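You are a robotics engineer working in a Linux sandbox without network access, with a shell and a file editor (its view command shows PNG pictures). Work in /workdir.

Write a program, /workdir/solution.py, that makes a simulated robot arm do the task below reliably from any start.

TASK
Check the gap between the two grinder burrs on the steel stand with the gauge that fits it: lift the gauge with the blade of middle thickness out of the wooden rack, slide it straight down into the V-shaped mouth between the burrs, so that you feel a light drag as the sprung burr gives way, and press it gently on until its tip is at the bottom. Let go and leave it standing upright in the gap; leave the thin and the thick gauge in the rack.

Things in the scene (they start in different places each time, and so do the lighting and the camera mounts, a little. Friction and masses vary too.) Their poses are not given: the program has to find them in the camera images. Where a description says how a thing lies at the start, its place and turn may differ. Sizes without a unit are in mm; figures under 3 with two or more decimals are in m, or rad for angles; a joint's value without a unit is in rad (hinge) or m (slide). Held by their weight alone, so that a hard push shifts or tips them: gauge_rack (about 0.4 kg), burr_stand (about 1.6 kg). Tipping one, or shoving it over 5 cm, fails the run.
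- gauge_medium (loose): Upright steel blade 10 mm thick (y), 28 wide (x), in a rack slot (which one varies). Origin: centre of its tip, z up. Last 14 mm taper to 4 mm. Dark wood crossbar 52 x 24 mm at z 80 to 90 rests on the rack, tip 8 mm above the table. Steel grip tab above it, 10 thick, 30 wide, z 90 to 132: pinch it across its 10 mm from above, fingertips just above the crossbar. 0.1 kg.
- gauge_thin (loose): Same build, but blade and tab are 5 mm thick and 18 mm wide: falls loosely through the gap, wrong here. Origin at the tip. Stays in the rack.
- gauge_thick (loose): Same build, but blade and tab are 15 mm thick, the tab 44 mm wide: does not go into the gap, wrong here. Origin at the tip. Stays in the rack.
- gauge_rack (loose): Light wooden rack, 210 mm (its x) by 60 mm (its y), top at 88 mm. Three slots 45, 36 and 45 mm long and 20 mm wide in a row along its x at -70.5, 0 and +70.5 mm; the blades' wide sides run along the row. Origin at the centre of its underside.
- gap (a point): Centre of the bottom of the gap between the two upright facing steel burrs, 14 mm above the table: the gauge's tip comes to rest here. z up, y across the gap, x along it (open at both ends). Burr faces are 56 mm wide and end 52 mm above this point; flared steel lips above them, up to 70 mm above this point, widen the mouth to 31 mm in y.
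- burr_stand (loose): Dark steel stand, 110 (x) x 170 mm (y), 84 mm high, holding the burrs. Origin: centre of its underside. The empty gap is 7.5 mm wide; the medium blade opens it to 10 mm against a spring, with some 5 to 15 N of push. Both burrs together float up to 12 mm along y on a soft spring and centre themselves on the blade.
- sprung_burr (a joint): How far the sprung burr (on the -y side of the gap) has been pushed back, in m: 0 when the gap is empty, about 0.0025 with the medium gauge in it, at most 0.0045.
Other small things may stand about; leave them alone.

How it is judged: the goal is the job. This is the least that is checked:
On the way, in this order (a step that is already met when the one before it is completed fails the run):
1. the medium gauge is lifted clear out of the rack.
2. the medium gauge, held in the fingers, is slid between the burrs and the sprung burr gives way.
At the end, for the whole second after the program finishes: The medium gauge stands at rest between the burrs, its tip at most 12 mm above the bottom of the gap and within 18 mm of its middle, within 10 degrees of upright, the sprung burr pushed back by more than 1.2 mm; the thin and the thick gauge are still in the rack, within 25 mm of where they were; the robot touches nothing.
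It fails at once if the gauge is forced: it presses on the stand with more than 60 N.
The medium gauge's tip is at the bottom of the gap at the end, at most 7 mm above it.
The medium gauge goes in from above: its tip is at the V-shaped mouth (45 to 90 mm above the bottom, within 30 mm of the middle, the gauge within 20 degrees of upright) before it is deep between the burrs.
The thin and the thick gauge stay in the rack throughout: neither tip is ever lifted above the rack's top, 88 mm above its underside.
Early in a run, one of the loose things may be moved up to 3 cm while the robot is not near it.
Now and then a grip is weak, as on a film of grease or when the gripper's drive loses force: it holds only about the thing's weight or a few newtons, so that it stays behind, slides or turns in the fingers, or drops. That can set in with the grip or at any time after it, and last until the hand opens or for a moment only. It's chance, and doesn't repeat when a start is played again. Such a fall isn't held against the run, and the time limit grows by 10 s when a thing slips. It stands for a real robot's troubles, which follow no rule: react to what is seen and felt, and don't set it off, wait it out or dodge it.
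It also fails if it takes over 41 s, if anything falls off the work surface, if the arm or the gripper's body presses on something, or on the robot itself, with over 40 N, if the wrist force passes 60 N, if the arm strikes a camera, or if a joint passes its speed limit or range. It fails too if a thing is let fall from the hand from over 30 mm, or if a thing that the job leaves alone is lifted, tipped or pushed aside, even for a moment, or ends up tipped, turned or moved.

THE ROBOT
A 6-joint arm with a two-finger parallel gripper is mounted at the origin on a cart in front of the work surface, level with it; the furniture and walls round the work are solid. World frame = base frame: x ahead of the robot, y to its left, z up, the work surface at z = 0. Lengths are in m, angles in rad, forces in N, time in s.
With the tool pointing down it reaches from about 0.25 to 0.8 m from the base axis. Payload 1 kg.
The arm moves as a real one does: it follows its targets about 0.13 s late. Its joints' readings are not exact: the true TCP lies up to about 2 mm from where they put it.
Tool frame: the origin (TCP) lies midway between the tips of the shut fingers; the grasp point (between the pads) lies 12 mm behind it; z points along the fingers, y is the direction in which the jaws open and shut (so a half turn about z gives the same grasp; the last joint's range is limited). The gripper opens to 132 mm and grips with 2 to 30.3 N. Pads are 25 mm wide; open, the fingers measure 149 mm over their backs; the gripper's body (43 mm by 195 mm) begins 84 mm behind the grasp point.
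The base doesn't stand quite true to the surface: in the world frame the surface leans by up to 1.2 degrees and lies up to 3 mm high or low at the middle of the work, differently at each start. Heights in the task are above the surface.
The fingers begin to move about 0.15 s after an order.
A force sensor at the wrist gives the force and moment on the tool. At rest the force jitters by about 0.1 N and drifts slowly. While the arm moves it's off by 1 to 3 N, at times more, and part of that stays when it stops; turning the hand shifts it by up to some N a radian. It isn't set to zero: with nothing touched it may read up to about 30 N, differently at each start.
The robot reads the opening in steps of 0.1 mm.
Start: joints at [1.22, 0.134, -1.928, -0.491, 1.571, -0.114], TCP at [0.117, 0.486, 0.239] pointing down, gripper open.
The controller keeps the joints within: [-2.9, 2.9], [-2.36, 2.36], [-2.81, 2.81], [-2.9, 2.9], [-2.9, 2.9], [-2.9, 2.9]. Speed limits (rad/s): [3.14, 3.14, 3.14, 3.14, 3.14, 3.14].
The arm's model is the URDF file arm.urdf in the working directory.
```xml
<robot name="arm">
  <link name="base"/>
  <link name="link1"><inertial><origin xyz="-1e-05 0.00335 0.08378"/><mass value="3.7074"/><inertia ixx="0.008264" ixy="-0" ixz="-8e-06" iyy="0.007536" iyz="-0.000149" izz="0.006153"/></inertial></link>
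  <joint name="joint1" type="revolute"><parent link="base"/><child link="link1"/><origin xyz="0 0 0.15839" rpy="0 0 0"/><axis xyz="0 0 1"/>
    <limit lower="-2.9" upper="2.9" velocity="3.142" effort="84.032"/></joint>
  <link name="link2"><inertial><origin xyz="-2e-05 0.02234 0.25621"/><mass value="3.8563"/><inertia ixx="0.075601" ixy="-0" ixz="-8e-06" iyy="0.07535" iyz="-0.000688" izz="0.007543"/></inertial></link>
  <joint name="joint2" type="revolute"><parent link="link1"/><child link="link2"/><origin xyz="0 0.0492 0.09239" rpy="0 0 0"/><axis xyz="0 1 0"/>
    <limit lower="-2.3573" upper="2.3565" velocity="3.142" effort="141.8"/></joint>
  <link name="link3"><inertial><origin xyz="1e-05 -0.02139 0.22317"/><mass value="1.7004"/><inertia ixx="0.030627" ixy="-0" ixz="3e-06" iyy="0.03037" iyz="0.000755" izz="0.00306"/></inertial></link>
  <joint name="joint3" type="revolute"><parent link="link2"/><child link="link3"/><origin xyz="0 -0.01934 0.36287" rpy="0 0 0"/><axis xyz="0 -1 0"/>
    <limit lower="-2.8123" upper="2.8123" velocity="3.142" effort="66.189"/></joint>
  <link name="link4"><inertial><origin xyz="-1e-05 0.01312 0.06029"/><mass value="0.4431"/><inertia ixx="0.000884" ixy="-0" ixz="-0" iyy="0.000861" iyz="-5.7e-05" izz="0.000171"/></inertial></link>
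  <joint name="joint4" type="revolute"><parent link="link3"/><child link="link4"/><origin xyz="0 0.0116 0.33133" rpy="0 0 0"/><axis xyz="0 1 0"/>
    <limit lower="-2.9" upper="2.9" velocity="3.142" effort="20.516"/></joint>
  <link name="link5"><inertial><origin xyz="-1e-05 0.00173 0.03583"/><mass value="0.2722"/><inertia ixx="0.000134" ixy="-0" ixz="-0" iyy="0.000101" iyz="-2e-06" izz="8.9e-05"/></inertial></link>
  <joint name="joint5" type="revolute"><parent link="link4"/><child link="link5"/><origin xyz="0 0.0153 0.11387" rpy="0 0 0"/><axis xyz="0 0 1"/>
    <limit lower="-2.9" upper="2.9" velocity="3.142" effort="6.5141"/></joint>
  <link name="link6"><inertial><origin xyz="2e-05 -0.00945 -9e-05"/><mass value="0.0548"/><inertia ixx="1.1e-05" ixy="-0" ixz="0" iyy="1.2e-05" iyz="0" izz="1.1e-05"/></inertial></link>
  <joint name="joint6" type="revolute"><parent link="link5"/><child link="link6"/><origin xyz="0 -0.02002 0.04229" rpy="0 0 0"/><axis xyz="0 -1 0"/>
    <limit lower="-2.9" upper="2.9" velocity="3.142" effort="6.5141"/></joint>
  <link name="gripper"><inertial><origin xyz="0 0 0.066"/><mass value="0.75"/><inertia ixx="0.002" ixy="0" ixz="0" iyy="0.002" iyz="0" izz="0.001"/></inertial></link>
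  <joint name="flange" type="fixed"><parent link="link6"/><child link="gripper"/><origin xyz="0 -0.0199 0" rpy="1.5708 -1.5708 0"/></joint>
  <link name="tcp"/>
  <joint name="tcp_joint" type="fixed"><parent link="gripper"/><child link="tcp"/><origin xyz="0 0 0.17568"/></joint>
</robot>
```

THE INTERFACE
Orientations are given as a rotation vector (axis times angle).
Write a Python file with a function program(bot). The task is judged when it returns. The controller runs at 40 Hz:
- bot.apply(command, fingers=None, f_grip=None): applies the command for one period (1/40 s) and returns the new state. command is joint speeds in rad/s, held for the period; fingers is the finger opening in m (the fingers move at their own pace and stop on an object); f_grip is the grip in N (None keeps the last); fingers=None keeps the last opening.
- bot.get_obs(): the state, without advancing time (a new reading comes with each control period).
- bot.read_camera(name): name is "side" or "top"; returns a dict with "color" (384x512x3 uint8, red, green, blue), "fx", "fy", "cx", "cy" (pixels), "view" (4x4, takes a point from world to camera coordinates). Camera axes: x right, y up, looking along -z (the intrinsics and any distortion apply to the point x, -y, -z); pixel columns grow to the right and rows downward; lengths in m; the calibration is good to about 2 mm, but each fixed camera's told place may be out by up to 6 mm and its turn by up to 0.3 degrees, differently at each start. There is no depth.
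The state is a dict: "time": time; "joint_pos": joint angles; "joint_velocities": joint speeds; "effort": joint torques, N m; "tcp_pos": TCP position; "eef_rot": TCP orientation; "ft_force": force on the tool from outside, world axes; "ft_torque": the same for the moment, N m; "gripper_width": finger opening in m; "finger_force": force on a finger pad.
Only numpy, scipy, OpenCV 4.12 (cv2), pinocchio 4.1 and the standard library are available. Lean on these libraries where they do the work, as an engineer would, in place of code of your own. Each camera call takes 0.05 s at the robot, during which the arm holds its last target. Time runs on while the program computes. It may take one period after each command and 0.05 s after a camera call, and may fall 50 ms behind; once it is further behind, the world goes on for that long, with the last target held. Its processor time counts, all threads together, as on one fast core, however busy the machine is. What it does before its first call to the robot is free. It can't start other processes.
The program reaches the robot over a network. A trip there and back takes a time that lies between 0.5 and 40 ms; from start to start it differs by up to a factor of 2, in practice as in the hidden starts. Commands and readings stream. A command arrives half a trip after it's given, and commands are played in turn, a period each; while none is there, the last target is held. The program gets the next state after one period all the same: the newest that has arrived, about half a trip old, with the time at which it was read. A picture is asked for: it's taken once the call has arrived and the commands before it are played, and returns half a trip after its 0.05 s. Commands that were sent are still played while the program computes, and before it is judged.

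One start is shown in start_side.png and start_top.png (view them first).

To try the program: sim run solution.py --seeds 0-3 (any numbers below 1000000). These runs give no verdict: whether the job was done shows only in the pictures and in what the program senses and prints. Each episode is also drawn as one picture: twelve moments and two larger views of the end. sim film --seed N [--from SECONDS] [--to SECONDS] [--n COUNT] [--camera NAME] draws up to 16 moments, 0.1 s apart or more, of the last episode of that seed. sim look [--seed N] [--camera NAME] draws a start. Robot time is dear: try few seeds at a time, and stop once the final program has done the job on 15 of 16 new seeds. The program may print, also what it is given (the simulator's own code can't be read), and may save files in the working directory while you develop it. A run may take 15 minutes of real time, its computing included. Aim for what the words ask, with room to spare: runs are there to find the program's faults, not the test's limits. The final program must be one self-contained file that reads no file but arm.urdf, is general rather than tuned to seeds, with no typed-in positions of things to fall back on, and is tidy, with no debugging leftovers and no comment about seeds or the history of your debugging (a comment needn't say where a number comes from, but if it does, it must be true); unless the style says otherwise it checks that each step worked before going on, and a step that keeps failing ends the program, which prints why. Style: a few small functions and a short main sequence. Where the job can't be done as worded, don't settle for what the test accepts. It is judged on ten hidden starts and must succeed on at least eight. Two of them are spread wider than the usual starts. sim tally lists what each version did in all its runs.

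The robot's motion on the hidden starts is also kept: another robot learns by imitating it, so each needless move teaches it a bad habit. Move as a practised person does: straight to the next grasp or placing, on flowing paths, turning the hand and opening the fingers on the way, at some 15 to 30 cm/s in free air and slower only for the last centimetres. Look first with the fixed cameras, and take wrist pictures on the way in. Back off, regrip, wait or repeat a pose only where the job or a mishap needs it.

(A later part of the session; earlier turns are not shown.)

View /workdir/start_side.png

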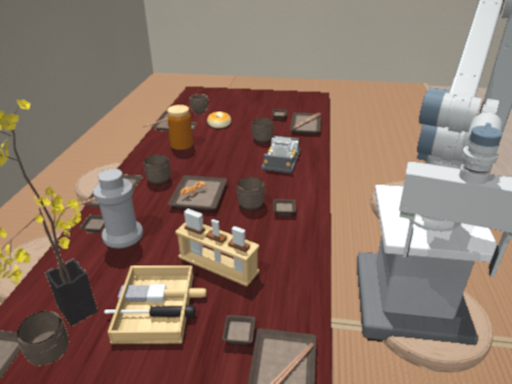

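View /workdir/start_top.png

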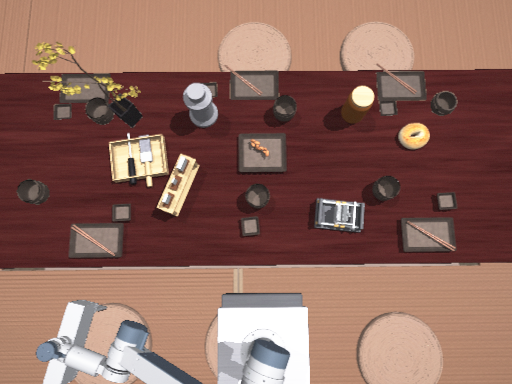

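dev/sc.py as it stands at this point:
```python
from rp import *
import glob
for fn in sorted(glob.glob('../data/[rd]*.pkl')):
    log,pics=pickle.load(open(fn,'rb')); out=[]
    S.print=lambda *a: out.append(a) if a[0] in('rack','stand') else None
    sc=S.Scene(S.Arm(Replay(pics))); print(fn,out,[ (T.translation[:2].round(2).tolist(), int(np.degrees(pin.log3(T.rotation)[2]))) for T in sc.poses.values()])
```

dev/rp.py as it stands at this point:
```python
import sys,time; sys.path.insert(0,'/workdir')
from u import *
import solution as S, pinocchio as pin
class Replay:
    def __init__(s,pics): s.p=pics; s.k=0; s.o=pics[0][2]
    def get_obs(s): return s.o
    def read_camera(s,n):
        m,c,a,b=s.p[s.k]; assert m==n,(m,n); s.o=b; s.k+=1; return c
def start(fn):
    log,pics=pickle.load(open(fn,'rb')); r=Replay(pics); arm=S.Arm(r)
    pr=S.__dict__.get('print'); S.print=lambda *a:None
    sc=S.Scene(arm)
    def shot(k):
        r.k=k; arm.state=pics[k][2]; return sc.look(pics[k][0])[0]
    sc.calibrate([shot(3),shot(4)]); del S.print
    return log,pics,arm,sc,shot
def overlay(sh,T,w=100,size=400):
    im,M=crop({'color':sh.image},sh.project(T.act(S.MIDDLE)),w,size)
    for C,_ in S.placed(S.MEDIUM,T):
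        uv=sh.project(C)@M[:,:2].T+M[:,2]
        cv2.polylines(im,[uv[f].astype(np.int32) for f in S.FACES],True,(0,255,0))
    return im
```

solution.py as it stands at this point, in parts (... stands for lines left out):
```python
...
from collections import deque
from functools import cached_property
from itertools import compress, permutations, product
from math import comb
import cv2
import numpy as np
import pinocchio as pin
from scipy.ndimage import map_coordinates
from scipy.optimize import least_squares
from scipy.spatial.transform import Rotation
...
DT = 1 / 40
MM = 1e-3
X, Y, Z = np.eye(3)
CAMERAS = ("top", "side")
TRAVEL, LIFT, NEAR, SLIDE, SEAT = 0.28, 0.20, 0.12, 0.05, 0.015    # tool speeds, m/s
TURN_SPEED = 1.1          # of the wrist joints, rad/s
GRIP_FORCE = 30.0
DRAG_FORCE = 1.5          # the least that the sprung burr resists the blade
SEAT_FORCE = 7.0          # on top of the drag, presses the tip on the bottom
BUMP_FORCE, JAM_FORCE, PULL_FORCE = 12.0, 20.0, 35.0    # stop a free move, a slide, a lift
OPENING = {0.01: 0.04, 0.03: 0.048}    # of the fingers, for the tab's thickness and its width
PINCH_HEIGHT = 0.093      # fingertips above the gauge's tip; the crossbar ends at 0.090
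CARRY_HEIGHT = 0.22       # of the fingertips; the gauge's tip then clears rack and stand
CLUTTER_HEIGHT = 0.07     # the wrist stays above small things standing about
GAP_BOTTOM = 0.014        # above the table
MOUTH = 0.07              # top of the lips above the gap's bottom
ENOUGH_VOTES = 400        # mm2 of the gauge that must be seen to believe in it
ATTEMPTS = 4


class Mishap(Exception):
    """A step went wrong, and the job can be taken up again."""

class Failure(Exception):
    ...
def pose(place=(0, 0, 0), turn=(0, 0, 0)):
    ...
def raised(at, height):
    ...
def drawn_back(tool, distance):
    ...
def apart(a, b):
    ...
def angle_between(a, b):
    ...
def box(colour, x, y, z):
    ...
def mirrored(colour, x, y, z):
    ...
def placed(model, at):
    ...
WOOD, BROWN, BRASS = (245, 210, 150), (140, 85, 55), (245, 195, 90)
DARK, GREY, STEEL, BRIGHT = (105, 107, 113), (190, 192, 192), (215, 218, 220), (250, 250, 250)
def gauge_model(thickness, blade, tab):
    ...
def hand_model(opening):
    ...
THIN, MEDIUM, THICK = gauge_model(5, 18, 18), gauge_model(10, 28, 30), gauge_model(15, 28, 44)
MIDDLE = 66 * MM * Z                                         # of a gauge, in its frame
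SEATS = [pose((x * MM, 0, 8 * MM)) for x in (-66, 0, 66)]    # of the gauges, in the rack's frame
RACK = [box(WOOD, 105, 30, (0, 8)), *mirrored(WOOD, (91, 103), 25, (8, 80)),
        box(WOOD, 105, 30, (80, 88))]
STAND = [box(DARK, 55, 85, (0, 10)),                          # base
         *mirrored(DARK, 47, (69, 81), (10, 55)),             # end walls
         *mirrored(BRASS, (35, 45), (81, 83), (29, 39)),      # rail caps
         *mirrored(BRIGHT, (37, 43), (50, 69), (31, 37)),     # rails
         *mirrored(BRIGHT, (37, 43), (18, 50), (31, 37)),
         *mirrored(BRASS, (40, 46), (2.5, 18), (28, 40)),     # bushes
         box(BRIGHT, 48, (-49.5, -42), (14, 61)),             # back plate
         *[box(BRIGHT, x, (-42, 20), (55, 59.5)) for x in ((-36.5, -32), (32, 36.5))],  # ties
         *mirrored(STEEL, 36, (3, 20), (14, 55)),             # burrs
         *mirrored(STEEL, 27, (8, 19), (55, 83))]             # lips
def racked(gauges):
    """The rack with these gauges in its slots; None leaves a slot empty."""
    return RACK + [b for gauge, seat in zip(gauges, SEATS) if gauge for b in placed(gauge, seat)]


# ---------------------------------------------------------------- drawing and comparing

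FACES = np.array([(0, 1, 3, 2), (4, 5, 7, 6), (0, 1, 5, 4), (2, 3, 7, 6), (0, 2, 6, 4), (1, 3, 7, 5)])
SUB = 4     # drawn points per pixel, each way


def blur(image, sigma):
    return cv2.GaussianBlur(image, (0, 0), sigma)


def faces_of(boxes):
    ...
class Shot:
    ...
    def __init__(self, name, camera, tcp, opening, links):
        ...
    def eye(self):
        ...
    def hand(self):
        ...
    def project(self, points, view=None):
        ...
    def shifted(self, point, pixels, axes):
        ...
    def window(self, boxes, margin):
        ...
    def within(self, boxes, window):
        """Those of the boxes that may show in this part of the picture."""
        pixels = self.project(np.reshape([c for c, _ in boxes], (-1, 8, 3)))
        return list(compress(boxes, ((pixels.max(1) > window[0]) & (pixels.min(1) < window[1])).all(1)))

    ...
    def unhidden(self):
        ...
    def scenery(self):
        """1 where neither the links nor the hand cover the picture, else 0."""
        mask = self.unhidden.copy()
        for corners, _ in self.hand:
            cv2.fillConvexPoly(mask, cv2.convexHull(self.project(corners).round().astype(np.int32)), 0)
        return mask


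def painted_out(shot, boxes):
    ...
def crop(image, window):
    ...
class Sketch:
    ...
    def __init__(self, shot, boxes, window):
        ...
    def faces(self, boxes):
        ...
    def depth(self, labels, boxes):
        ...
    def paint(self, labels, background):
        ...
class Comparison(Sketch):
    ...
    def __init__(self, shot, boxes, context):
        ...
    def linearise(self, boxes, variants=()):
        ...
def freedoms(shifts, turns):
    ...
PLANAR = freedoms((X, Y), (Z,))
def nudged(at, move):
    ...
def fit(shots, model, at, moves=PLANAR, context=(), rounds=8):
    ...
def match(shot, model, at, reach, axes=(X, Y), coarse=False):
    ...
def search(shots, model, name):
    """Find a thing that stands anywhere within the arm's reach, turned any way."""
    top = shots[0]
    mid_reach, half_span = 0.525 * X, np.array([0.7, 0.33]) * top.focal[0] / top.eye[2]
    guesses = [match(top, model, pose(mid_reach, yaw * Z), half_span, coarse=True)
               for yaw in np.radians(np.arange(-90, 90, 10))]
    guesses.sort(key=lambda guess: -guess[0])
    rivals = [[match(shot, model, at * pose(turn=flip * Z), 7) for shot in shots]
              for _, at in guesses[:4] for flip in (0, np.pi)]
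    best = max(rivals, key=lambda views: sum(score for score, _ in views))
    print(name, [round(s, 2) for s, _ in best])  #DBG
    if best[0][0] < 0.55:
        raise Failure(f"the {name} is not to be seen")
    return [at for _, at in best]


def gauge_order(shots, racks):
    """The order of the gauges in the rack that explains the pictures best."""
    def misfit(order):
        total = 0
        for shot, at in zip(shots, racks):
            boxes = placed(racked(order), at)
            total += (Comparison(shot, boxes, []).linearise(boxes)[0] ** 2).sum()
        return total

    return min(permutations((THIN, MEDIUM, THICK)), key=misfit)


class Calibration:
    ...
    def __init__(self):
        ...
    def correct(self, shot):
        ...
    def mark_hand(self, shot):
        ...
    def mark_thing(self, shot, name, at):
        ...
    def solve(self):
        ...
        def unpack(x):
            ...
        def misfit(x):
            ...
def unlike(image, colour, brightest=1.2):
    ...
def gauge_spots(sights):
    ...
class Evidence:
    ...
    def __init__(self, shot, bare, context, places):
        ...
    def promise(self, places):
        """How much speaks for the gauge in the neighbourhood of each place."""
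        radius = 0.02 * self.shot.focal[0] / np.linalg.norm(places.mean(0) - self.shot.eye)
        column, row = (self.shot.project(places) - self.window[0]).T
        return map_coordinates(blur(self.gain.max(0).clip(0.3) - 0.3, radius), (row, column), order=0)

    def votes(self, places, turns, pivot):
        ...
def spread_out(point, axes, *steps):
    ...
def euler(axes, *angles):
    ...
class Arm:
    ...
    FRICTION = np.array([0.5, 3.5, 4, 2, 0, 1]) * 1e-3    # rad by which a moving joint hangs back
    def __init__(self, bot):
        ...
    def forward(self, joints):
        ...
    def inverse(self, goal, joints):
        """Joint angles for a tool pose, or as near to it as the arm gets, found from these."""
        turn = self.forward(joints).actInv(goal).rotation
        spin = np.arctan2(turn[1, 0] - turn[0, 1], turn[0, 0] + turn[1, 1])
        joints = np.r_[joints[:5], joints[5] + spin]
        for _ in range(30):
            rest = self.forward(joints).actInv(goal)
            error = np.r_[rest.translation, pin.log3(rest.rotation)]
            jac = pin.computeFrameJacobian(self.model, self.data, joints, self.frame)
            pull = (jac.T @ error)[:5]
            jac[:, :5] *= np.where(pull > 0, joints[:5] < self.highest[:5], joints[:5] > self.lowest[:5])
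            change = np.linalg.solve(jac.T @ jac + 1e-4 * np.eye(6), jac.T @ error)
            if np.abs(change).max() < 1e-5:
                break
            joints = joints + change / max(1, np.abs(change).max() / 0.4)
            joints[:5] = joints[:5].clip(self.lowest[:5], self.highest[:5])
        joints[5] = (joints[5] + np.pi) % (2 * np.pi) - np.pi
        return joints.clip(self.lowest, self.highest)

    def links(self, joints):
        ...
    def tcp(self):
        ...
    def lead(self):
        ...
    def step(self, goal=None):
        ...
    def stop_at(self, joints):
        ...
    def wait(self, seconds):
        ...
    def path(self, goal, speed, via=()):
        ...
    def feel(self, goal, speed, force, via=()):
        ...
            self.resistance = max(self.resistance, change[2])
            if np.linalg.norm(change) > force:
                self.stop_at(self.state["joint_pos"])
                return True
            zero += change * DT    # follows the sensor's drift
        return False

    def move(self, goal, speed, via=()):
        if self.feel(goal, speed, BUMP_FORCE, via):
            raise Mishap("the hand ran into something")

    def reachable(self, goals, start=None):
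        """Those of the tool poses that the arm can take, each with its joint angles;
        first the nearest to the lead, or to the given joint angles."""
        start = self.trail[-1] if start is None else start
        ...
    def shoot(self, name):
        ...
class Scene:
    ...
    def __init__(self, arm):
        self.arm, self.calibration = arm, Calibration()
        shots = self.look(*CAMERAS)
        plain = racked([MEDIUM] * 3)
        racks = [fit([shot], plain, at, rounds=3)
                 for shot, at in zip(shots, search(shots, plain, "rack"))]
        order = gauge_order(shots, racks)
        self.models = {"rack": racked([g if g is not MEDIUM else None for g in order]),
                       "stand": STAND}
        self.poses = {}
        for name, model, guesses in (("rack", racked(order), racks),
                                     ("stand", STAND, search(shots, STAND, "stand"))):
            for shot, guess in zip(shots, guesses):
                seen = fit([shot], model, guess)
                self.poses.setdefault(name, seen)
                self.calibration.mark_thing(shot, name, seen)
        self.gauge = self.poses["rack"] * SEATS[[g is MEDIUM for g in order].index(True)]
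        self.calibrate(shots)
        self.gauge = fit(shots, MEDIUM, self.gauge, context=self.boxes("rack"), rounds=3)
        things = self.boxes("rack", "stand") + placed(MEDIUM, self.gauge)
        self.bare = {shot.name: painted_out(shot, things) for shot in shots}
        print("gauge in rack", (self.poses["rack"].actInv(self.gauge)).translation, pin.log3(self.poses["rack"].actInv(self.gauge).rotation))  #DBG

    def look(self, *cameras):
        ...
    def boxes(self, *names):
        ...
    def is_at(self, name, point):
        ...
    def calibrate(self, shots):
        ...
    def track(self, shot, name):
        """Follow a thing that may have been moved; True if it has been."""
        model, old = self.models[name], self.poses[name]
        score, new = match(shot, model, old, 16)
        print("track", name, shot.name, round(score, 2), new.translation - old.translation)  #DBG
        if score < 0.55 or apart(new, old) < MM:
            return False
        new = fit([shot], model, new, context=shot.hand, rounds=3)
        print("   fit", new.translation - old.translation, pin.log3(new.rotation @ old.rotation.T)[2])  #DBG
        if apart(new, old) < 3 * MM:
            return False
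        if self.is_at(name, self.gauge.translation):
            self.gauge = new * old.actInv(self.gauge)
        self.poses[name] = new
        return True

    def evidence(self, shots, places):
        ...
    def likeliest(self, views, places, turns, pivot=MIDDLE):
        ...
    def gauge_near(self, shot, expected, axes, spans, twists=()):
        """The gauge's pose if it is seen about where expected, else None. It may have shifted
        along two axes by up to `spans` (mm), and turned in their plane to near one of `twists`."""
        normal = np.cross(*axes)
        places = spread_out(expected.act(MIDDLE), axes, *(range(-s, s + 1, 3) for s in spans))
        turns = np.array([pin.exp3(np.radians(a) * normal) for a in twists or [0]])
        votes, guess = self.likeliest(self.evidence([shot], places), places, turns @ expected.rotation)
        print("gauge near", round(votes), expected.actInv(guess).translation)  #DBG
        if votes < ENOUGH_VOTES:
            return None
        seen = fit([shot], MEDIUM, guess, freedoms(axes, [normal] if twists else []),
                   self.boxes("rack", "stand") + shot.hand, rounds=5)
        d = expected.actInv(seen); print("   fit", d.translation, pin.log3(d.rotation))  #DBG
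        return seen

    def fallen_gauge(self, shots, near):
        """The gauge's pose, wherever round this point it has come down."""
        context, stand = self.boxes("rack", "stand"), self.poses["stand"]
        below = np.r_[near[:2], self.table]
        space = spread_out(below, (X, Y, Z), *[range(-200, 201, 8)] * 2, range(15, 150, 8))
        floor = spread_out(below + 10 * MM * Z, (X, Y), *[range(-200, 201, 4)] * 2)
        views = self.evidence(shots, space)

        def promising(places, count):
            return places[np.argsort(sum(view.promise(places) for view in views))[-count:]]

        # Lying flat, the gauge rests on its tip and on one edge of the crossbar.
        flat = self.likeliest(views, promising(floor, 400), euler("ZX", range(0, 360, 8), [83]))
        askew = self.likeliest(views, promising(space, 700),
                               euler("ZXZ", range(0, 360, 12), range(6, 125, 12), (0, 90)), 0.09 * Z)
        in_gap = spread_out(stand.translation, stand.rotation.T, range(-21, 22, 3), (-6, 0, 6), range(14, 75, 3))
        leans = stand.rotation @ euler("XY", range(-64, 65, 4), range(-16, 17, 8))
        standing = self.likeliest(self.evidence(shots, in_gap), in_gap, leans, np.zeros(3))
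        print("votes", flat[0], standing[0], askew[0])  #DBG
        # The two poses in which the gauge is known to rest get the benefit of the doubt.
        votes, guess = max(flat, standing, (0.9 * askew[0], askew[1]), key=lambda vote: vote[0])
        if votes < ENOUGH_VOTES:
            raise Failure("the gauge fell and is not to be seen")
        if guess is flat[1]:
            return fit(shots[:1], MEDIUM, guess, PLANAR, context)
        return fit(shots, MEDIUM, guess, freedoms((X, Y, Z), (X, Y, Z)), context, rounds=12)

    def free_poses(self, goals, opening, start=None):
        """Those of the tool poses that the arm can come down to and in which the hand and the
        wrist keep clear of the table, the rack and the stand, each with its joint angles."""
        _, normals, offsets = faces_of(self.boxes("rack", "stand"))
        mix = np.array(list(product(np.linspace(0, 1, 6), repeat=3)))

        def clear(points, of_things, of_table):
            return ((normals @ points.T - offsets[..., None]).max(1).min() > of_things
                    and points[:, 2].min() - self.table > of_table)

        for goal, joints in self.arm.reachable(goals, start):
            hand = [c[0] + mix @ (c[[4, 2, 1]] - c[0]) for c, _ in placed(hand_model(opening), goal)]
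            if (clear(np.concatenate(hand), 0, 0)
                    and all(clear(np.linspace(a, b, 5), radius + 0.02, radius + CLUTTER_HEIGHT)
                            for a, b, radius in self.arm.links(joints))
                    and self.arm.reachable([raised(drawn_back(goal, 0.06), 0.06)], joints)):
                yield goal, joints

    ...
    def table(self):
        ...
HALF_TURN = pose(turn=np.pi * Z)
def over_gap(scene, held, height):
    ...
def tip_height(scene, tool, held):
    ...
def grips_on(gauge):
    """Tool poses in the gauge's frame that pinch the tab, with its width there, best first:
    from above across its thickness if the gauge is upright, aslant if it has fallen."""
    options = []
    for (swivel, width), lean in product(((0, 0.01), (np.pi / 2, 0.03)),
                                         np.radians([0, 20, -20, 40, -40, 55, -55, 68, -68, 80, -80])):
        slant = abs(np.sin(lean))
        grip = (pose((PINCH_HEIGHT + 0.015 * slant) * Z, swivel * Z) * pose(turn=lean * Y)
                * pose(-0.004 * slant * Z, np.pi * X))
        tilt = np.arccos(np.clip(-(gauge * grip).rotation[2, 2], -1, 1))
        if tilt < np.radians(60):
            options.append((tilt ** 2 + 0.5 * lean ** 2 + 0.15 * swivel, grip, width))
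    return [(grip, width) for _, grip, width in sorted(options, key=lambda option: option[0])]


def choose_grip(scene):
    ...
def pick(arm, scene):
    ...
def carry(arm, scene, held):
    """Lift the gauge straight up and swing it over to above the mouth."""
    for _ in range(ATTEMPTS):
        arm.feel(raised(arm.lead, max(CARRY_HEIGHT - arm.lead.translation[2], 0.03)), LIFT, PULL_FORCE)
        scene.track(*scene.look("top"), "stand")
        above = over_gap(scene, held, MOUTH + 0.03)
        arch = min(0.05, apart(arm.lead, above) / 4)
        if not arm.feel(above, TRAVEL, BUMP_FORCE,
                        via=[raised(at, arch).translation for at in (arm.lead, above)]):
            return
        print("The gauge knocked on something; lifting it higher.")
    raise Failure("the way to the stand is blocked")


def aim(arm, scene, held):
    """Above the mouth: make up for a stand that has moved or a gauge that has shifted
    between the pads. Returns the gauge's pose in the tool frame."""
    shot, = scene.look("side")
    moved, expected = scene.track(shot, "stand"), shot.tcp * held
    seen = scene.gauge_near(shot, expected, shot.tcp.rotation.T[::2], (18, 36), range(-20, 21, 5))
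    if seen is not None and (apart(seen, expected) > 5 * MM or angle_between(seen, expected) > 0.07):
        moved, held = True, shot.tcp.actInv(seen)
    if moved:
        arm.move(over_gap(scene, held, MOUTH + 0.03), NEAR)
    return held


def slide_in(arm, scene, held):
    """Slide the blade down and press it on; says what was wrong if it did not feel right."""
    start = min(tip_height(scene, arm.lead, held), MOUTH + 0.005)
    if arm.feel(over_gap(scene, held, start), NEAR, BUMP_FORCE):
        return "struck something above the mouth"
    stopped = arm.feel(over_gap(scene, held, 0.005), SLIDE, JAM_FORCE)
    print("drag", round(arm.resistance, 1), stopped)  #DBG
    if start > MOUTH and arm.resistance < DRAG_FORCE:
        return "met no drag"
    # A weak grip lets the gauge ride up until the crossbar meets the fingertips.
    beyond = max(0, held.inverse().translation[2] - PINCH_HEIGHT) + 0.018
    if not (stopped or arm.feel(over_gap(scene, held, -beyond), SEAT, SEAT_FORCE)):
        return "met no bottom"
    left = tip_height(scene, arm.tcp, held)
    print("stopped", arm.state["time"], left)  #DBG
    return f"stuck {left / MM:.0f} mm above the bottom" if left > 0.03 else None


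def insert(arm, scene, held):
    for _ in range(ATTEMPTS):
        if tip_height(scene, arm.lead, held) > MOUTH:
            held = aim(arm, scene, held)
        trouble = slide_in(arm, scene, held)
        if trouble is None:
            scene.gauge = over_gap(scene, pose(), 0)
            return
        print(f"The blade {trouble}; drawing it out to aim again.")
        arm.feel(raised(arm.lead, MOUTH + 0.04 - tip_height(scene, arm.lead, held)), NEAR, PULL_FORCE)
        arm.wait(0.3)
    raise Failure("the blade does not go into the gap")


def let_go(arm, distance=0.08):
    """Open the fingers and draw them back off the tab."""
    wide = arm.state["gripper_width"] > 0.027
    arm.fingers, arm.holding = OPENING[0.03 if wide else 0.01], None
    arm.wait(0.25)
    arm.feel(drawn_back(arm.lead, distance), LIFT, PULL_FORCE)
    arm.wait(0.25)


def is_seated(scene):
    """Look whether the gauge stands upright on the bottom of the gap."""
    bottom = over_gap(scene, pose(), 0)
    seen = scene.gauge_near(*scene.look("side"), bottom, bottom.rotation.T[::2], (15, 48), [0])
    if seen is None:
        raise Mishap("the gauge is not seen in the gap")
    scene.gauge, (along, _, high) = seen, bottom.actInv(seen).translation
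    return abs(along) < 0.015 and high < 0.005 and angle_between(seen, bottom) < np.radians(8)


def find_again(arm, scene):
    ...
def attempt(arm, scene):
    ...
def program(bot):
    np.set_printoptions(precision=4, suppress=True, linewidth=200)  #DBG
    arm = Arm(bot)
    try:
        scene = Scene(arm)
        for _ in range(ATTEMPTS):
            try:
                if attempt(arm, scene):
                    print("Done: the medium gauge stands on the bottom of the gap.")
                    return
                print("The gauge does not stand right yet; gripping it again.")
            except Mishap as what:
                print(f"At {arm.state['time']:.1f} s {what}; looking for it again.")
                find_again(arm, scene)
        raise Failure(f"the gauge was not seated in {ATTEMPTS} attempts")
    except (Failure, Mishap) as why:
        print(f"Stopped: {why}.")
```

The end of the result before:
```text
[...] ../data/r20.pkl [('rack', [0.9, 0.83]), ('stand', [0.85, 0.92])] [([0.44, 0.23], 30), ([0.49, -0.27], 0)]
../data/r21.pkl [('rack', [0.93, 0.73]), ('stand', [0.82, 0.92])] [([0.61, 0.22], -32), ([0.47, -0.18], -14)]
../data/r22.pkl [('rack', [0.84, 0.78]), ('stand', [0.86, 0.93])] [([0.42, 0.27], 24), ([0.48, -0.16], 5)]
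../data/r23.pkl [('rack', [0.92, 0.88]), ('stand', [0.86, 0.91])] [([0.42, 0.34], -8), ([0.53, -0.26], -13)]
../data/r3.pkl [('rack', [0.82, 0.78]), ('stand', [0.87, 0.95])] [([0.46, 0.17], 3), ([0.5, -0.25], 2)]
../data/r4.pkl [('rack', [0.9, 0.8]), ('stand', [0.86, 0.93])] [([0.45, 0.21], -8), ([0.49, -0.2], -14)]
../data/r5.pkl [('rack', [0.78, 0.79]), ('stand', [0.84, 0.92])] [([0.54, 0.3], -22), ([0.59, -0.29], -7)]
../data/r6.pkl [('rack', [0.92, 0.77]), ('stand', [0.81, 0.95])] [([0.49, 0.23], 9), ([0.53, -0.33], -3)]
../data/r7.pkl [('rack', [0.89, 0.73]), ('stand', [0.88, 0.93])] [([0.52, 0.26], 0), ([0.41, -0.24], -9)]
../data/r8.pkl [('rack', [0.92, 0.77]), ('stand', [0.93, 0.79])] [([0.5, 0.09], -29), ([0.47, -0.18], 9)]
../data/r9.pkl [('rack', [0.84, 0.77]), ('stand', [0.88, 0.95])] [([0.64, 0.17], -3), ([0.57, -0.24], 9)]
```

```bash
cd /workdir && python - <<'E'
s=open('solution.py').read()
def rep(a,b):
    global s
    assert s.count(a)==1,(s.count(a),a)
    s=s.replace(a,b)
s=''.join(l for l in s.splitlines(True) if '#DBG' not in l)

rep('''ENOUGH_VOTES = 400 ''','''GOOD_MATCH = 0.55         # correlation with the picture at which a thing counts as seen
ENOUGH_VOTES = 400 ''')
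rep('''    """Find a thing that stands anywhere within the arm's reach, turned any way."""''',
'''    """Find a thing that stands anywhere within the arm's reach, turned any way.
    Returns the shots that show it, each with the pose that it has there."""''')
rep('''    if best[0][0] < 0.55:
        raise Failure(f"the {name} is not to be seen")
    return [at for _, at in best]
''','''    if best[0][0] < GOOD_MATCH:
        raise Failure(f"the {name} is not to be seen")
    return [(shot, at) for shot, (score, at) in zip(shots, best) if score >= GOOD_MATCH]
''')
rep("def gauge_order(shots, racks):","def gauge_order(sightings):")
rep("for shot, at in zip(shots, racks):\n            boxes","for shot, at in sightings:\n            boxes")
rep('''        racks = [fit([shot], plain, at, rounds=3)
                 for shot, at in zip(shots, search(shots, plain, "rack"))]
        order = gauge_order(shots, racks)
''','''        racks = [(shot, fit([shot], plain, at, rounds=3))
                 for shot, at in search(shots, plain, "rack")]
        order = gauge_order(racks)
''')
rep('''        for name, model, guesses in (("rack", racked(order), racks),
                                     ("stand", STAND, search(shots, STAND, "stand"))):
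            for shot, guess in zip(shots, guesses):
''','''        for name, model, sightings in (("rack", racked(order), racks),
                                       ("stand", STAND, search(shots, STAND, "stand"))):
            for shot, guess in sightings:
''')
rep('''        self.gauge = fit(shots, MEDIUM, self.gauge, context=self.boxes("rack"), rounds=3)
''','''        self.gauge = fit([shot for shot, _ in racks], MEDIUM, self.gauge,
                         context=self.boxes("rack"), rounds=3)
''')
rep("if score < 0.55 or","if score < GOOD_MATCH or")
rep('''        seen = fit([shot], MEDIUM, guess, freedoms(axes, [normal] if twists else []),
                   self.boxes("rack", "stand") + shot.hand, rounds=5)
        return seen
''','''        return fit([shot], MEDIUM, guess, freedoms(axes, [normal] if twists else []),
                   self.boxes("rack", "stand") + shot.hand, rounds=5)
''')
rep('''    def move(self, goal, speed, via=()):
        if self.feel(goal, speed, BUMP_FORCE, via):
''','''    def move(self, goal, speed, force=BUMP_FORCE, via=()):
        if self.feel(goal, speed, force, via):
''')
rep('''        arm.feel(raised(arm.lead, max(CARRY_HEIGHT - arm.lead.translation[2], 0.03)), LIFT, PULL_FORCE)
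''','''        rise = max(CARRY_HEIGHT - arm.lead.translation[2], 0.03)
        arm.move(raised(arm.lead, rise), LIFT, PULL_FORCE)
''')
rep('''        arm.feel(raised(arm.lead, MOUTH + 0.04 - tip_height(scene, arm.lead, held)), NEAR, PULL_FORCE)
''','''        rise = MOUTH + 0.04 - tip_height(scene, arm.lead, held)
        arm.move(raised(arm.lead, rise), NEAR, PULL_FORCE)
''')
rep("arm.feel(drawn_back(arm.lead, distance), LIFT, PULL_FORCE)","arm.move(drawn_back(arm.lead, distance), LIFT, PULL_FORCE)")
rep('''    if start > MOUTH and arm.resistance < DRAG_FORCE:
''','''    drag = arm.resistance
    if start > MOUTH and drag < DRAG_FORCE:
''')
rep('''    return f"stuck {left / MM:.0f} mm above the bottom" if left > 0.03 else None
''','''    if left > 0.03:
        return f"stuck {left / MM:.0f} mm above the bottom"
    print(f"The blade went in against {drag:.1f} N and stopped at a height of {left / MM:.1f} mm.")
    return None
''')
rep('''    return abs(along) < 0.015 and high < 0.005 and angle_between(seen, bottom) < np.radians(8)
''','''    lean = np.degrees(angle_between(seen, bottom))
    print(f"The gauge is seen with its tip {high / MM:.1f} mm above the bottom, "
          f"{abs(along) / MM:.1f} mm off the middle, leaning {lean:.1f} degrees.")
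    return abs(along) < 0.015 and high < 0.005 and lean < 8
''')
rep('''print(f"At {arm.state['time']:.1f} s {what}; looking for it again.")''','''print(f"At {arm.state['time']:.1f} s {what}; looking for the gauge again.")''')
# long lines
rep('''FACES = np.array([(0, 1, 3, 2), (4, 5, 7, 6), (0, 1, 5, 4), (2, 3, 7, 6), (0, 2, 6, 4), (1, 3, 7, 5)])''',
'''FACES = np.array([(0, 1, 3, 2), (4, 5, 7, 6), (0, 1, 5, 4),
                  (2, 3, 7, 6), (0, 2, 6, 4), (1, 3, 7, 5)])''')
rep('''        return list(compress(boxes, ((pixels.max(1) > window[0]) & (pixels.min(1) < window[1])).all(1)))
''','''        overlaps = (pixels.max(1) > window[0]) & (pixels.min(1) < window[1])
        return list(compress(boxes, overlaps.all(1)))
''')
rep('''            cv2.fillConvexPoly(mask, cv2.convexHull(self.project(corners).round().astype(np.int32)), 0)
''','''            outline = cv2.convexHull(self.project(corners).round().astype(np.int32))
            cv2.fillConvexPoly(mask, outline, 0)
''')
rep('''        return map_coordinates(blur(self.gain.max(0).clip(0.3) - 0.3, radius), (row, column), order=0)
''','''        strong = blur(self.gain.max(0).clip(0.3) - 0.3, radius)
        return map_coordinates(strong, (row, column), order=0)
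''')
rep('''            pull = (jac.T @ error)[:5]
            jac[:, :5] *= np.where(pull > 0, joints[:5] < self.highest[:5], joints[:5] > self.lowest[:5])
''','''            free = np.where(jac.T @ error > 0, joints < self.highest, joints > self.lowest)
            jac[:, :5] *= free[:5]    # a joint at its limit takes no part; the last one wraps round
''')
rep('''        turns = np.array([pin.exp3(np.radians(a) * normal) for a in twists or [0]])
        votes, guess = self.likeliest(self.evidence([shot], places), places, turns @ expected.rotation)
''','''        turns = [pin.exp3(np.radians(a) * normal) for a in twists or [0]] @ expected.rotation
        votes, guess = self.likeliest(self.evidence([shot], places), places, turns)
''')
rep('''        in_gap = spread_out(stand.translation, stand.rotation.T, range(-21, 22, 3), (-6, 0, 6), range(14, 75, 3))
''','''        in_gap = spread_out(stand.translation, stand.rotation.T,
                            range(-21, 22, 3), (-6, 0, 6), range(14, 75, 3))
''')
rep('''        askew = self.likeliest(views, promising(space, 700),
                               euler("ZXZ", range(0, 360, 12), range(6, 125, 12), (0, 90)), 0.09 * Z)
''','''        any_way = euler("ZXZ", range(0, 360, 12), range(6, 125, 12), (0, 90))
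        askew = self.likeliest(views, promising(space, 700), any_way, 0.09 * Z)
''')
rep('''            hand = [c[0] + mix @ (c[[4, 2, 1]] - c[0]) for c, _ in placed(hand_model(opening), goal)]
''','''            hand = [c[0] + mix @ (c[[4, 2, 1]] - c[0])
                    for c, _ in placed(hand_model(opening), goal)]
''')
rep('''    options = []
    for (swivel, width), lean in product(((0, 0.01), (np.pi / 2, 0.03)),
                                         np.radians([0, 20, -20, 40, -40, 55, -55, 68, -68, 80, -80])):
''','''    options, leans = [], np.radians([0, 20, -20, 40, -40, 55, -55, 68, -68, 80, -80])
    for (swivel, width), lean in product(((0, 0.01), (np.pi / 2, 0.03)), leans):
''')
rep('''    if seen is not None and (apart(seen, expected) > 5 * MM or angle_between(seen, expected) > 0.07):
''','''    if seen is not None and (apart(seen, expected) > 5 * MM
                             or angle_between(seen, expected) > np.radians(4)):
''')
open('solution.py','w').write(s)
E
awk 'length>100{print FILENAME": "FNR": "length}' solution.py; grep -n -i -e DBG -e seed solution.py; python -m pyflakes solution.py 2>&1 | head; wc -l solution.py; cd dev; python sc.py | head -4; python kin.py | tail -1
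```

```text
978 solution.py
../data/d10.pkl [] [([0.49, 0.3], 24), ([0.51, -0.3], -12)]
../data/d11.pkl [] [([0.51, 0.23], -11), ([0.42, -0.14], -16)]
../data/d12.pkl [] [([0.42, 0.3], 8), ([0.42, -0.24], -11)]
../data/d13.pkl [] [([0.62, 0.27], -10), ([0.66, -0.26], -8)]
Counter({('ok', np.float64(55.0), np.False_): 240, ('ok', np.float64(40.0), np.False_): 29, ('ok', np.float64(68.0), np.False_): 19, 'the hand cannot get at the gauge and bring it to the gap': 12})
```

```bash
cd /workdir && python - <<'E'
s=open('solution.py').read()
a='''        if self.feel(goal, speed, force, via):
            raise Mishap("the hand ran into something")
'''
b='''        if self.feel(goal, speed, force, via):
            if self.holding:
                raise Failure("the gauge in the hand is caught on something")
            raise Mishap("the hand ran into something")
'''
assert a in s
open('solution.py','w').write(s.replace(a,b))
E
cd dev && cat > occ.py <<'E'
from rp import *
import glob,copy
for fn in sorted(glob.glob('../data/r*.pkl')):
    log,pics=pickle.load(open(fn,'rb'))
    sc=S.Scene(S.Arm(Replay(pics))); out=[]
    for name in ('rack','stand'):
        p=copy.deepcopy(pics[:2]); sh=S.Shot('side',p[1][1],None,0,[]); (l,t),(r,b)=sh.window(sc.boxes(name),3)
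        im=p[1][1]['color']=p[1][1]['color'].copy(); im[t:b,l+(r-l)//4:r]=(150,90,30)
        s2=S.Scene(S.Arm(Replay(p))); out.append(((s2.poses[name].translation-sc.poses[name].translation)*1e3).round(1).tolist()+[round(S.apart(s2.gauge,sc.gauge)*1e3,1)])
    print(fn,out)
E
python occ.py
```

```text
../data/r0.pkl [[0.5, 0.9, -3.3, np.float64(3.4)], [-1.1, -0.2, 1.5, np.float64(0.8)]]
../data/r1.pkl [[-0.2, 0.5, -1.2, np.float64(1.4)], [0.7, 0.6, -4.7, np.float64(1.4)]]
../data/r2.pkl [[1.2, 1.4, -4.0, np.float64(4.2)], [-1.5, -0.2, 2.6, np.float64(1.5)]]
../data/r20.pkl [[0.0, -0.6, 2.1, np.float64(2.1)], [229.2, 259.8, -24.1, np.float64(6.7)]]
../data/r21.pkl [[0.4, -0.6, 1.6, np.float64(1.7)], [0.5, 0.2, -4.3, np.float64(1.2)]]
../data/r22.pkl [[0.2, -0.7, 2.1, np.float64(2.2)], [239.7, 160.4, -21.4, np.float64(6.2)]]
../data/r23.pkl [[0.6, -0.5, 1.4, np.float64(1.7)], [190.1, 254.2, -22.7, np.float64(5.5)]]
../data/r3.pkl [[-0.6, 0.1, -0.3, np.float64(1.1)], [225.5, 247.0, -18.5, np.float64(6.1)]]
../data/r4.pkl [[0.6, 1.0, -3.4, np.float64(3.6)], [230.5, 201.6, -23.1, np.float64(6.7)]]
../data/r5.pkl [[0.7, 2.2, -5.6, np.float64(6.1)], [127.9, 289.2, -16.4, np.float64(4.3)]]
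../data/r6.pkl [[-0.1, 1.7, -5.0, np.float64(5.6)], [195.1, 327.0, -18.1, np.float64(5.8)]]
../data/r7.pkl [[1.0, 2.3, -6.7, np.float64(7.0)], [309.3, 230.9, 0.3, np.float64(0.1)]]
../data/r8.pkl [[0.1, 0.1, -1.7, np.float64(1.7)], [0.2, 0.2, -2.6, np.float64(0.5)]]
../data/r9.pkl [[-0.9, -1.2, 3.9, np.float64(4.2)], [-0.7, -0.2, 0.1, np.float64(0.4)]]
```

```bash
cd /workdir/dev && cat > mg.py <<'E'
from rp import *
import glob,copy
for fn in sorted(glob.glob('../data/[rd]*.pkl')):
    log,pics=pickle.load(open(fn,'rb')); arm=S.Arm(Replay(pics)); shots=[arm.shoot(n) for n in S.CAMERAS]
    sc=S.Scene(S.Arm(Replay(pics))); top=shots[0]; line=fn[8:]
    for name,model in (('rack',S.racked([S.MEDIUM]*3)),('stand',S.STAND)):
        hs=np.array([0.7, 0.33]) * top.focal[0] / top.eye[2]
        g=sorted([S.match(top,model,S.pose(.525*S.X,y*S.Z),hs,coarse=True) for y in np.radians(np.arange(-90,90,10))],key=lambda g:-g[0])
        T=sc.poses[name]; ok=[S.apart(a,T)<.03 for _,a in g]
        fine=lambda a:max(([round(S.match(s,model,a*S.pose(turn=f*S.Z),7)[0],2) for s in shots] for f in (0,np.pi)),key=sum)
        t=g[ok.index(True)]; f=g[ok.index(False)] if False in ok else (0,None)
        line+=f' | {name} '+''.join('x' if o else '.' for o in ok[:6])+f' true {t[0]:.2f} {fine(t[1])} false {f[0]:.2f} {fine(f[1]) if f[1] else ""} {f[1].translation[:2].round(2) if f[1] else ""}'
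    print(line)
E
python mg.py
```

```text
d10.pkl | rack xxxx.. true 0.88 [0.88, 0.74] false 0.63 [0.55, 0.36] [ 0.4  -0.59] | stand xx...x true 0.92 [0.89, 0.95] false 0.80 [0.77, 0.64] [ 0.72 -0.  ]
d11.pkl | rack xx..x. true 0.83 [0.92, 0.85] false 0.66 [0.54, 0.48] [ 0.39 -0.58] | stand xxx... true 0.93 [0.89, 0.89] false 0.80 [0.75, 0.33] [ 0.7  -0.01]
d12.pkl | rack xx..x. true 0.81 [0.91, 0.7] false 0.66 [0.54, 0.36] [ 0.39 -0.59] | stand xx...x true 0.91 [0.9, 0.95] false 0.81 [0.75, 0.68] [ 0.71 -0.  ]
d13.pkl | rack xx.... true 0.84 [0.9, 0.71] false 0.63 [0.53, 0.45] [ 0.4  -0.59] | stand xxx..x true 0.90 [0.91, 0.97] false 0.80 [0.76, 0.33] [ 0.72 -0.01]
d14.pkl | rack xx..x. true 0.90 [0.91, 0.72] false 0.64 [0.56, 0.34] [ 0.4  -0.59] | stand xx..x. true 0.91 [0.88, 0.94] false 0.80 [0.74, 0.45] [0.71 0.  ]
d15.pkl | rack xxx... true 0.89 [0.88, 0.72] false 0.63 [0.55, 0.45] [ 0.4  -0.58] | stand xxx... true 0.91 [0.87, 0.86] false 0.79 [0.74, 0.37] [ 0.71 -0.  ]
d16.pkl | rack xxxx.. true 0.92 [0.86, 0.71] false 0.64 [0.54, 0.46] [ 0.4 -0.6] | stand xx.x.. true 0.91 [0.83, 0.88] false 0.80 [0.75, 0.63] [ 0.71 -0.02]
d17.pkl | rack xxx..x true 0.95 [0.94, 0.78] false 0.62 [0.49, 0.47] [ 0.39 -0.59] | stand xx.x.. true 0.89 [0.81, 0.94] false 0.80 [0.74, 0.5] [ 0.71 -0.01]
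d18.pkl | rack xx..xx true 0.84 [0.86, 0.68] false 0.67 [0.57, 0.46] [ 0.4  -0.58] | stand xxx... true 0.92 [0.89, 0.93] false 0.81 [0.74, 0.5] [ 0.71 -0.  ]
d19.pkl | rack xx.x.x true 0.77 [0.72, 0.65] false 0.64 [0.56, 0.43] [ 0.4  -0.58] | stand xx.x.. true 0.88 [0.87, 0.96] false 0.80 [0.76, 0.36] [0.71 0.  ]
r0.pkl | rack xx...x true 0.92 [0.94, 0.68] false 0.64 [0.56, 0.41] [ 0.4  -0.59] | stand xxx..x true 0.95 [0.93, 0.96] false 0.79 [0.76, 0.39] [ 0.72 -0.  ]
r1.pkl | rack xxx... true 0.82 [0.86, 0.74] false 0.64 [0.39, 0.18] [0.66 0.68] | stand xxx... true 0.92 [0.86, 0.94] false 0.79 [0.74, 0.37] [0.71 0.  ]
r2.pkl | rack xx...x true 0.86 [0.86, 0.84] false 0.63 [0.54, 0.18] [ 0.4  -0.59] | stand xx.x.. true 0.91 [0.87, 0.91] false 0.80 [0.76, 0.15] [ 0.72 -0.  ]
r20.pkl | rack xxx... true 0.90 [0.9, 0.83] false 0.64 [0.41, 0.1] [0.66 0.67] | stand xxx... true 0.87 [0.85, 0.92] false 0.76 [0.72, 0.69] [ 0.71 -0.01]
r21.pkl | rack xxxx.. true 0.84 [0.93, 0.73] false 0.64 [0.54, 0.43] [ 0.4  -0.59] | stand xx..x. true 0.89 [0.82, 0.92] false 0.78 [0.72, 0.24] [ 0.72 -0.  ]
r22.pkl | rack xx.x.. true 0.91 [0.86, 0.72] false 0.66 [0.39, 0.26] [0.66 0.68] | stand xxx... true 0.92 [0.86, 0.93] false 0.81 [0.75, 0.71] [ 0.71 -0.01]
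r23.pkl | rack xx.... true 0.75 [0.92, 0.88] false 0.64 [0.55, 0.49] [ 0.4  -0.59] | stand xxx... true 0.92 [0.86, 0.91] false 0.79 [0.75, 0.68] [ 0.71 -0.01]
r3.pkl | rack xx.x.. true 0.87 [0.82, 0.78] false 0.64 [0.55, 0.43] [ 0.4  -0.59] | stand xx.... true 0.90 [0.87, 0.95] false 0.81 [0.76, 0.77] [ 0.71 -0.01]
r4.pkl | rack xx.... true 0.91 [0.9, 0.8] false 0.67 [0.43, 0.2] [0.66 0.67] | stand xxx... true 0.91 [0.84, 0.94] false 0.80 [0.77, 0.66] [ 0.7  -0.01]
r5.pkl | rack xx.... true 0.68 [0.65, 0.65] false 0.64 [0.55, 0.43] [ 0.39 -0.59] | stand xx.x.. true 0.89 [0.84, 0.92] false 0.80 [0.76, 0.6] [ 0.71 -0.01]
r6.pkl | rack xxx... true 0.88 [0.92, 0.77] false 0.64 [0.55, 0.48] [ 0.4  -0.59] | stand xx.... true 0.89 [0.82, 0.94] false 0.81 [0.75, 0.67] [ 0.72 -0.01]
r7.pkl | rack xx.x.. true 0.82 [0.89, 0.73] false 0.65 [0.4, 0.16] [0.67 0.68] | stand xx.... true 0.91 [0.88, 0.93] false 0.80 [0.75, 0.5] [ 0.72 -0.01]
r8.pkl | rack xxx... true 0.94 [0.92, 0.77] false 0.65 [0.44, 0.15] [0.66 0.67] | stand xxxx.. true 0.95 [0.93, 0.79] false 0.77 [0.68, 0.45] [0.7  0.41]
r9.pkl | rack xx..x. true 0.84 [0.81, 0.68] false 0.65 [0.55, 0.45] [ 0.4  -0.59] | stand xx.... true 0.95 [0.88, 0.95] false 0.81 [0.74, 0.3] [ 0.72 -0.  ]
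```

```bash
cd /workdir/dev && cat > v2.py <<'E'
from rp import *
import cv2
ims=[]
for n in ('r5','r23','d19','r3'):
    log,pics=pickle.load(open(f'../data/{n}.pkl','rb'))
    ims.append(cv2.resize(pics[0][1]['color'][40:290,30:480,::-1],None,fx=1.5,fy=1.5,interpolation=cv2.INTER_CUBIC))
cv2.imwrite('../pics/v.png',np.vstack([np.hstack(ims[:2]),np.hstack(ims[2:])]))
E
python v2.py
```

View /workdir/pics/v.png

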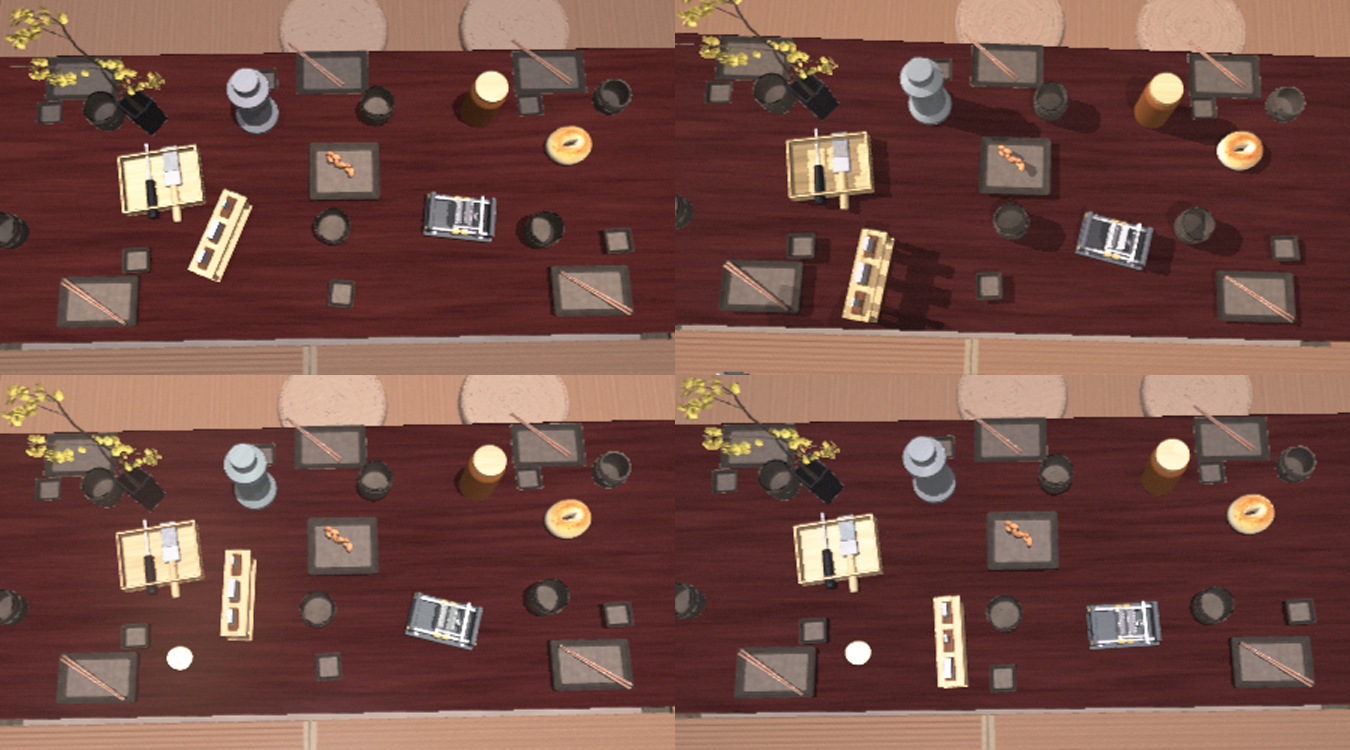

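```bash
cd /workdir/dev && cat > mg2.py <<'E'
from rp import *
import glob,copy,cv2
def match(shot, model, at, reach, coarse=False, mask=False, hp=0):
    boxes = S.placed(model, at)
    window, area = shot.window(boxes, 3), shot.window(boxes, 3 + np.asarray(reach))
    if (window[1] - window[0]).min() < 8: return 0.0, at
    image, sketch = S.crop(shot.image, area), S.Sketch(shot, boxes, window)
    table = np.median(image[::4, ::4], axis=(0, 1))
    image[S.crop(shot.scenery, area) == 0] = table
    labels=sketch.faces(boxes); template = sketch.paint(labels, table)
    m=cv2.dilate((labels[::4,::4]>0).astype(np.uint8),np.ones((7,7)))
    if hp: image,template=[i-0.8*S.blur(i,hp) for i in (S.blur(image,.7),template)]
    if coarse: image, template, m = cv2.pyrDown(image), cv2.pyrDown(template), m[::2,::2].copy()
    r=cv2.matchTemplate(image, template, cv2.TM_CCOEFF_NORMED, mask=m if mask else None); r[~(np.abs(r)<=1)]=0
    _, score, _, corner = cv2.minMaxLoc(r)
    pixels = np.array(corner) * (1 + coarse) + area[0] - window[0]
    middle = np.mean([corners for corners, _ in boxes], axis=(0, 1))
    return score, S.pose(shot.shifted(middle, pixels, np.array([S.X,S.Y])) - middle) * at
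D=[]
for fn in sorted(glob.glob('../data/[rd]*.pkl')):
    log,pics=pickle.load(open(fn,'rb')); arm=S.Arm(Replay(pics)); D.append(([arm.shoot(n) for n in S.CAMERAS],S.Scene(S.Arm(Replay(pics))).poses))
np.set_printoptions(precision=2)
for strips,mask,hp in ((1,0,0),(3,0,0),(3,1,0),(3,0,4),(3,1,4)):
  for name,model in (('rack',S.racked([S.MEDIUM]*3)),('stand',S.STAND)):
    R=[];tt=0
    for shots,poses in D:
        top=shots[0]; hs=np.array([0.7/strips, 0.33]) * top.focal[0] / top.eye[2]; t0=time.process_time()
        g=sorted([match(top,model,S.pose((.525,c,0),y*S.Z),hs,True,mask,hp) for y in np.radians(np.arange(-90,90,10)) for c in ([0] if strips==1 else (-.4,0,.4))],key=lambda g:-g[0]); tt+=time.process_time()-t0
        T=poses[name]; ok=[S.apart(a,T)<.03 for _,a in g]
        fine=lambda a:max(([match(s,model,a*S.pose(turn=f*S.Z),7,False,mask,hp)[0] for s in shots] for f in (0,np.pi)),key=sum)
        t=g[ok.index(True)]; fs=[x for x,o in zip(g,ok) if not o][:4]
        R.append([t[0],*fine(t[1]),fs[0][0],*max([fine(f[1]) for f in fs],key=sum)])
    R=np.array(R); print(strips,mask,hp,name,'true min',R[:,:3].min(0),'false max',R[:,3:].max(0),'min margin',(R[:,:3]-R[:,3:]).min(0),'t',round(tt/len(D),3))
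E
python mg2.py
```

```text
1 0 0 rack true min [0.68 0.65 0.65] false max [0.67 0.57 0.5 ] min margin [0.04 0.11 0.18] t 0.136
1 0 0 stand true min [0.87 0.81 0.79] false max [0.81 0.76 0.79] min margin [0.08 0.08 0.04] t 0.15
3 0 0 rack true min [0.75 0.78 0.68] false max [0.67 0.68 0.51] min margin [0.11 0.19 0.17] t 0.236
3 0 0 stand true min [0.87 0.82 0.77] false max [0.82 0.78 0.82] min margin [ 0.08  0.05 -0.  ] t 0.305
3 1 0 rack true min [0.68 0.78 0.61] false max [0.56 0.46 0.46] min margin [0.15 0.34 0.2 ] t 0.614
3 1 0 stand true min [0.82 0.77 0.77] false max [0.79 0.77 0.8 ] min margin [ 0.07  0.   -0.  ] t 0.682
3 0 4 rack true min [0.71 0.68 0.58] false max [0.59 0.64 0.57] min margin [0.14 0.18 0.19] t 0.404
3 0 4 stand true min [0.76 0.71 0.73] false max [0.69 0.64 0.81] min margin [0.09 0.15 0.04] t 0.431
3 1 4 rack true min [0.65 0.64 0.57] false max [0.6  0.58 0.39] min margin [0.09 0.09 0.35] t 0.823
3 1 4 stand true min [0.73 0.69 0.73] false max [0.67 0.62 0.81] min margin [0.1  0.14 0.04] t 0.839
```

```bash
cd /workdir/dev && cat > mg3.py <<'E'
from rp import *
import glob,copy,cv2
def likeness(shot, model, at, sig):
    boxes = S.placed(model, at); window=shot.window(boxes,2)
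    if (window[1]-window[0]).min()<8: return 0
    image, sketch = S.blur(S.crop(shot.image, window),.7), S.Sketch(shot, boxes, window)
    labels=sketch.faces(boxes); drawn=sketch.paint(labels,np.median(shot.image[::8,::8],axis=(0,1)) if 0 else np.median(S.crop(shot.image,shot.window(boxes,10))[::2,::2],axis=(0,1)))
    m=labels[2::4,2::4]>0
    return np.corrcoef([(i-S.blur(i,sig))[m].ravel() for i in (image,drawn)])[0,1]
D=[]
for fn in sorted(glob.glob('../data/[rd]*.pkl')):
    log,pics=pickle.load(open(fn,'rb')); arm=S.Arm(Replay(pics)); D.append(([arm.shoot(n) for n in S.CAMERAS],S.Scene(S.Arm(Replay(pics))).poses))
np.set_printoptions(precision=2)
for name,model in (('rack',S.racked([S.MEDIUM]*3)),('stand',S.STAND)):
  for rounds in (0,2):
    R=[];tt=0;t2=0
    for shots,poses in D:
        top=shots[0]; hs=np.array([0.38, 0.33]) * top.focal[0] / top.eye[2]; t0=time.process_time()
        g=sorted([S.match(top,model,S.pose((.525,c,0),y*S.Z),hs,coarse=True) for y in np.radians(np.arange(-90,90,10)) for c in (-.3,.3)],key=lambda g:-g[0]); tt+=time.process_time()-t0
        T=poses[name]; ok=[S.apart(a,T)<.03 for _,a in g]
        def fine(a):
            out=[]
            for f in (0,np.pi):
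                b=S.match(top,model,a*S.pose(turn=f*S.Z),4)[1]
                if rounds: b=S.fit([top],model,b,rounds=rounds)
                out.append([likeness(top,model,b,s) for s in (1.5,3)])
            return out
        t=g[ok.index(True)]; fs=[x for x,o in zip(g,ok) if not o][:4]
        t0=time.process_time(); ft=np.array(fine(t[1])); t2+=time.process_time()-t0
        R.append([t[0],*ft.max(0),fs[0][0],*np.max([fine(f[1]) for f in fs],axis=(0,1)),*np.ptp(ft,axis=0)])
    R=np.array(R); print(name,rounds,'true min',R[:,:3].min(0),'false max',R[:,3:6].max(0),'min margin',(R[:,:3]-R[:,3:6]).min(0),'flip',R[:,6:].min(0),'t',round(tt/len(D),3),round(t2/len(D),3))
E
python mg3.py
```

```text
rack 0 true min [0.8  0.3  0.45] false max [0.68 0.33 0.4 ] min margin [0.14 0.11 0.28] flip [0. 0.] t 0.214 0.014
rack 2 true min [0.8  0.63 0.74] false max [0.68 0.31 0.4 ] min margin [0.14 0.46 0.44] flip [0. 0.] t 0.201 0.045
stand 0 true min [0.89 0.41 0.57] false max [0.84 0.23 0.31] min margin [0.07 0.26 0.4 ] flip [0.09 0.12] t 0.168 0.013
stand 2 true min [0.89 0.69 0.78] false max [0.84 0.21 0.3 ] min margin [0.07 0.52 0.49] flip [0.22 0.2 ] t 0.181 0.042
```

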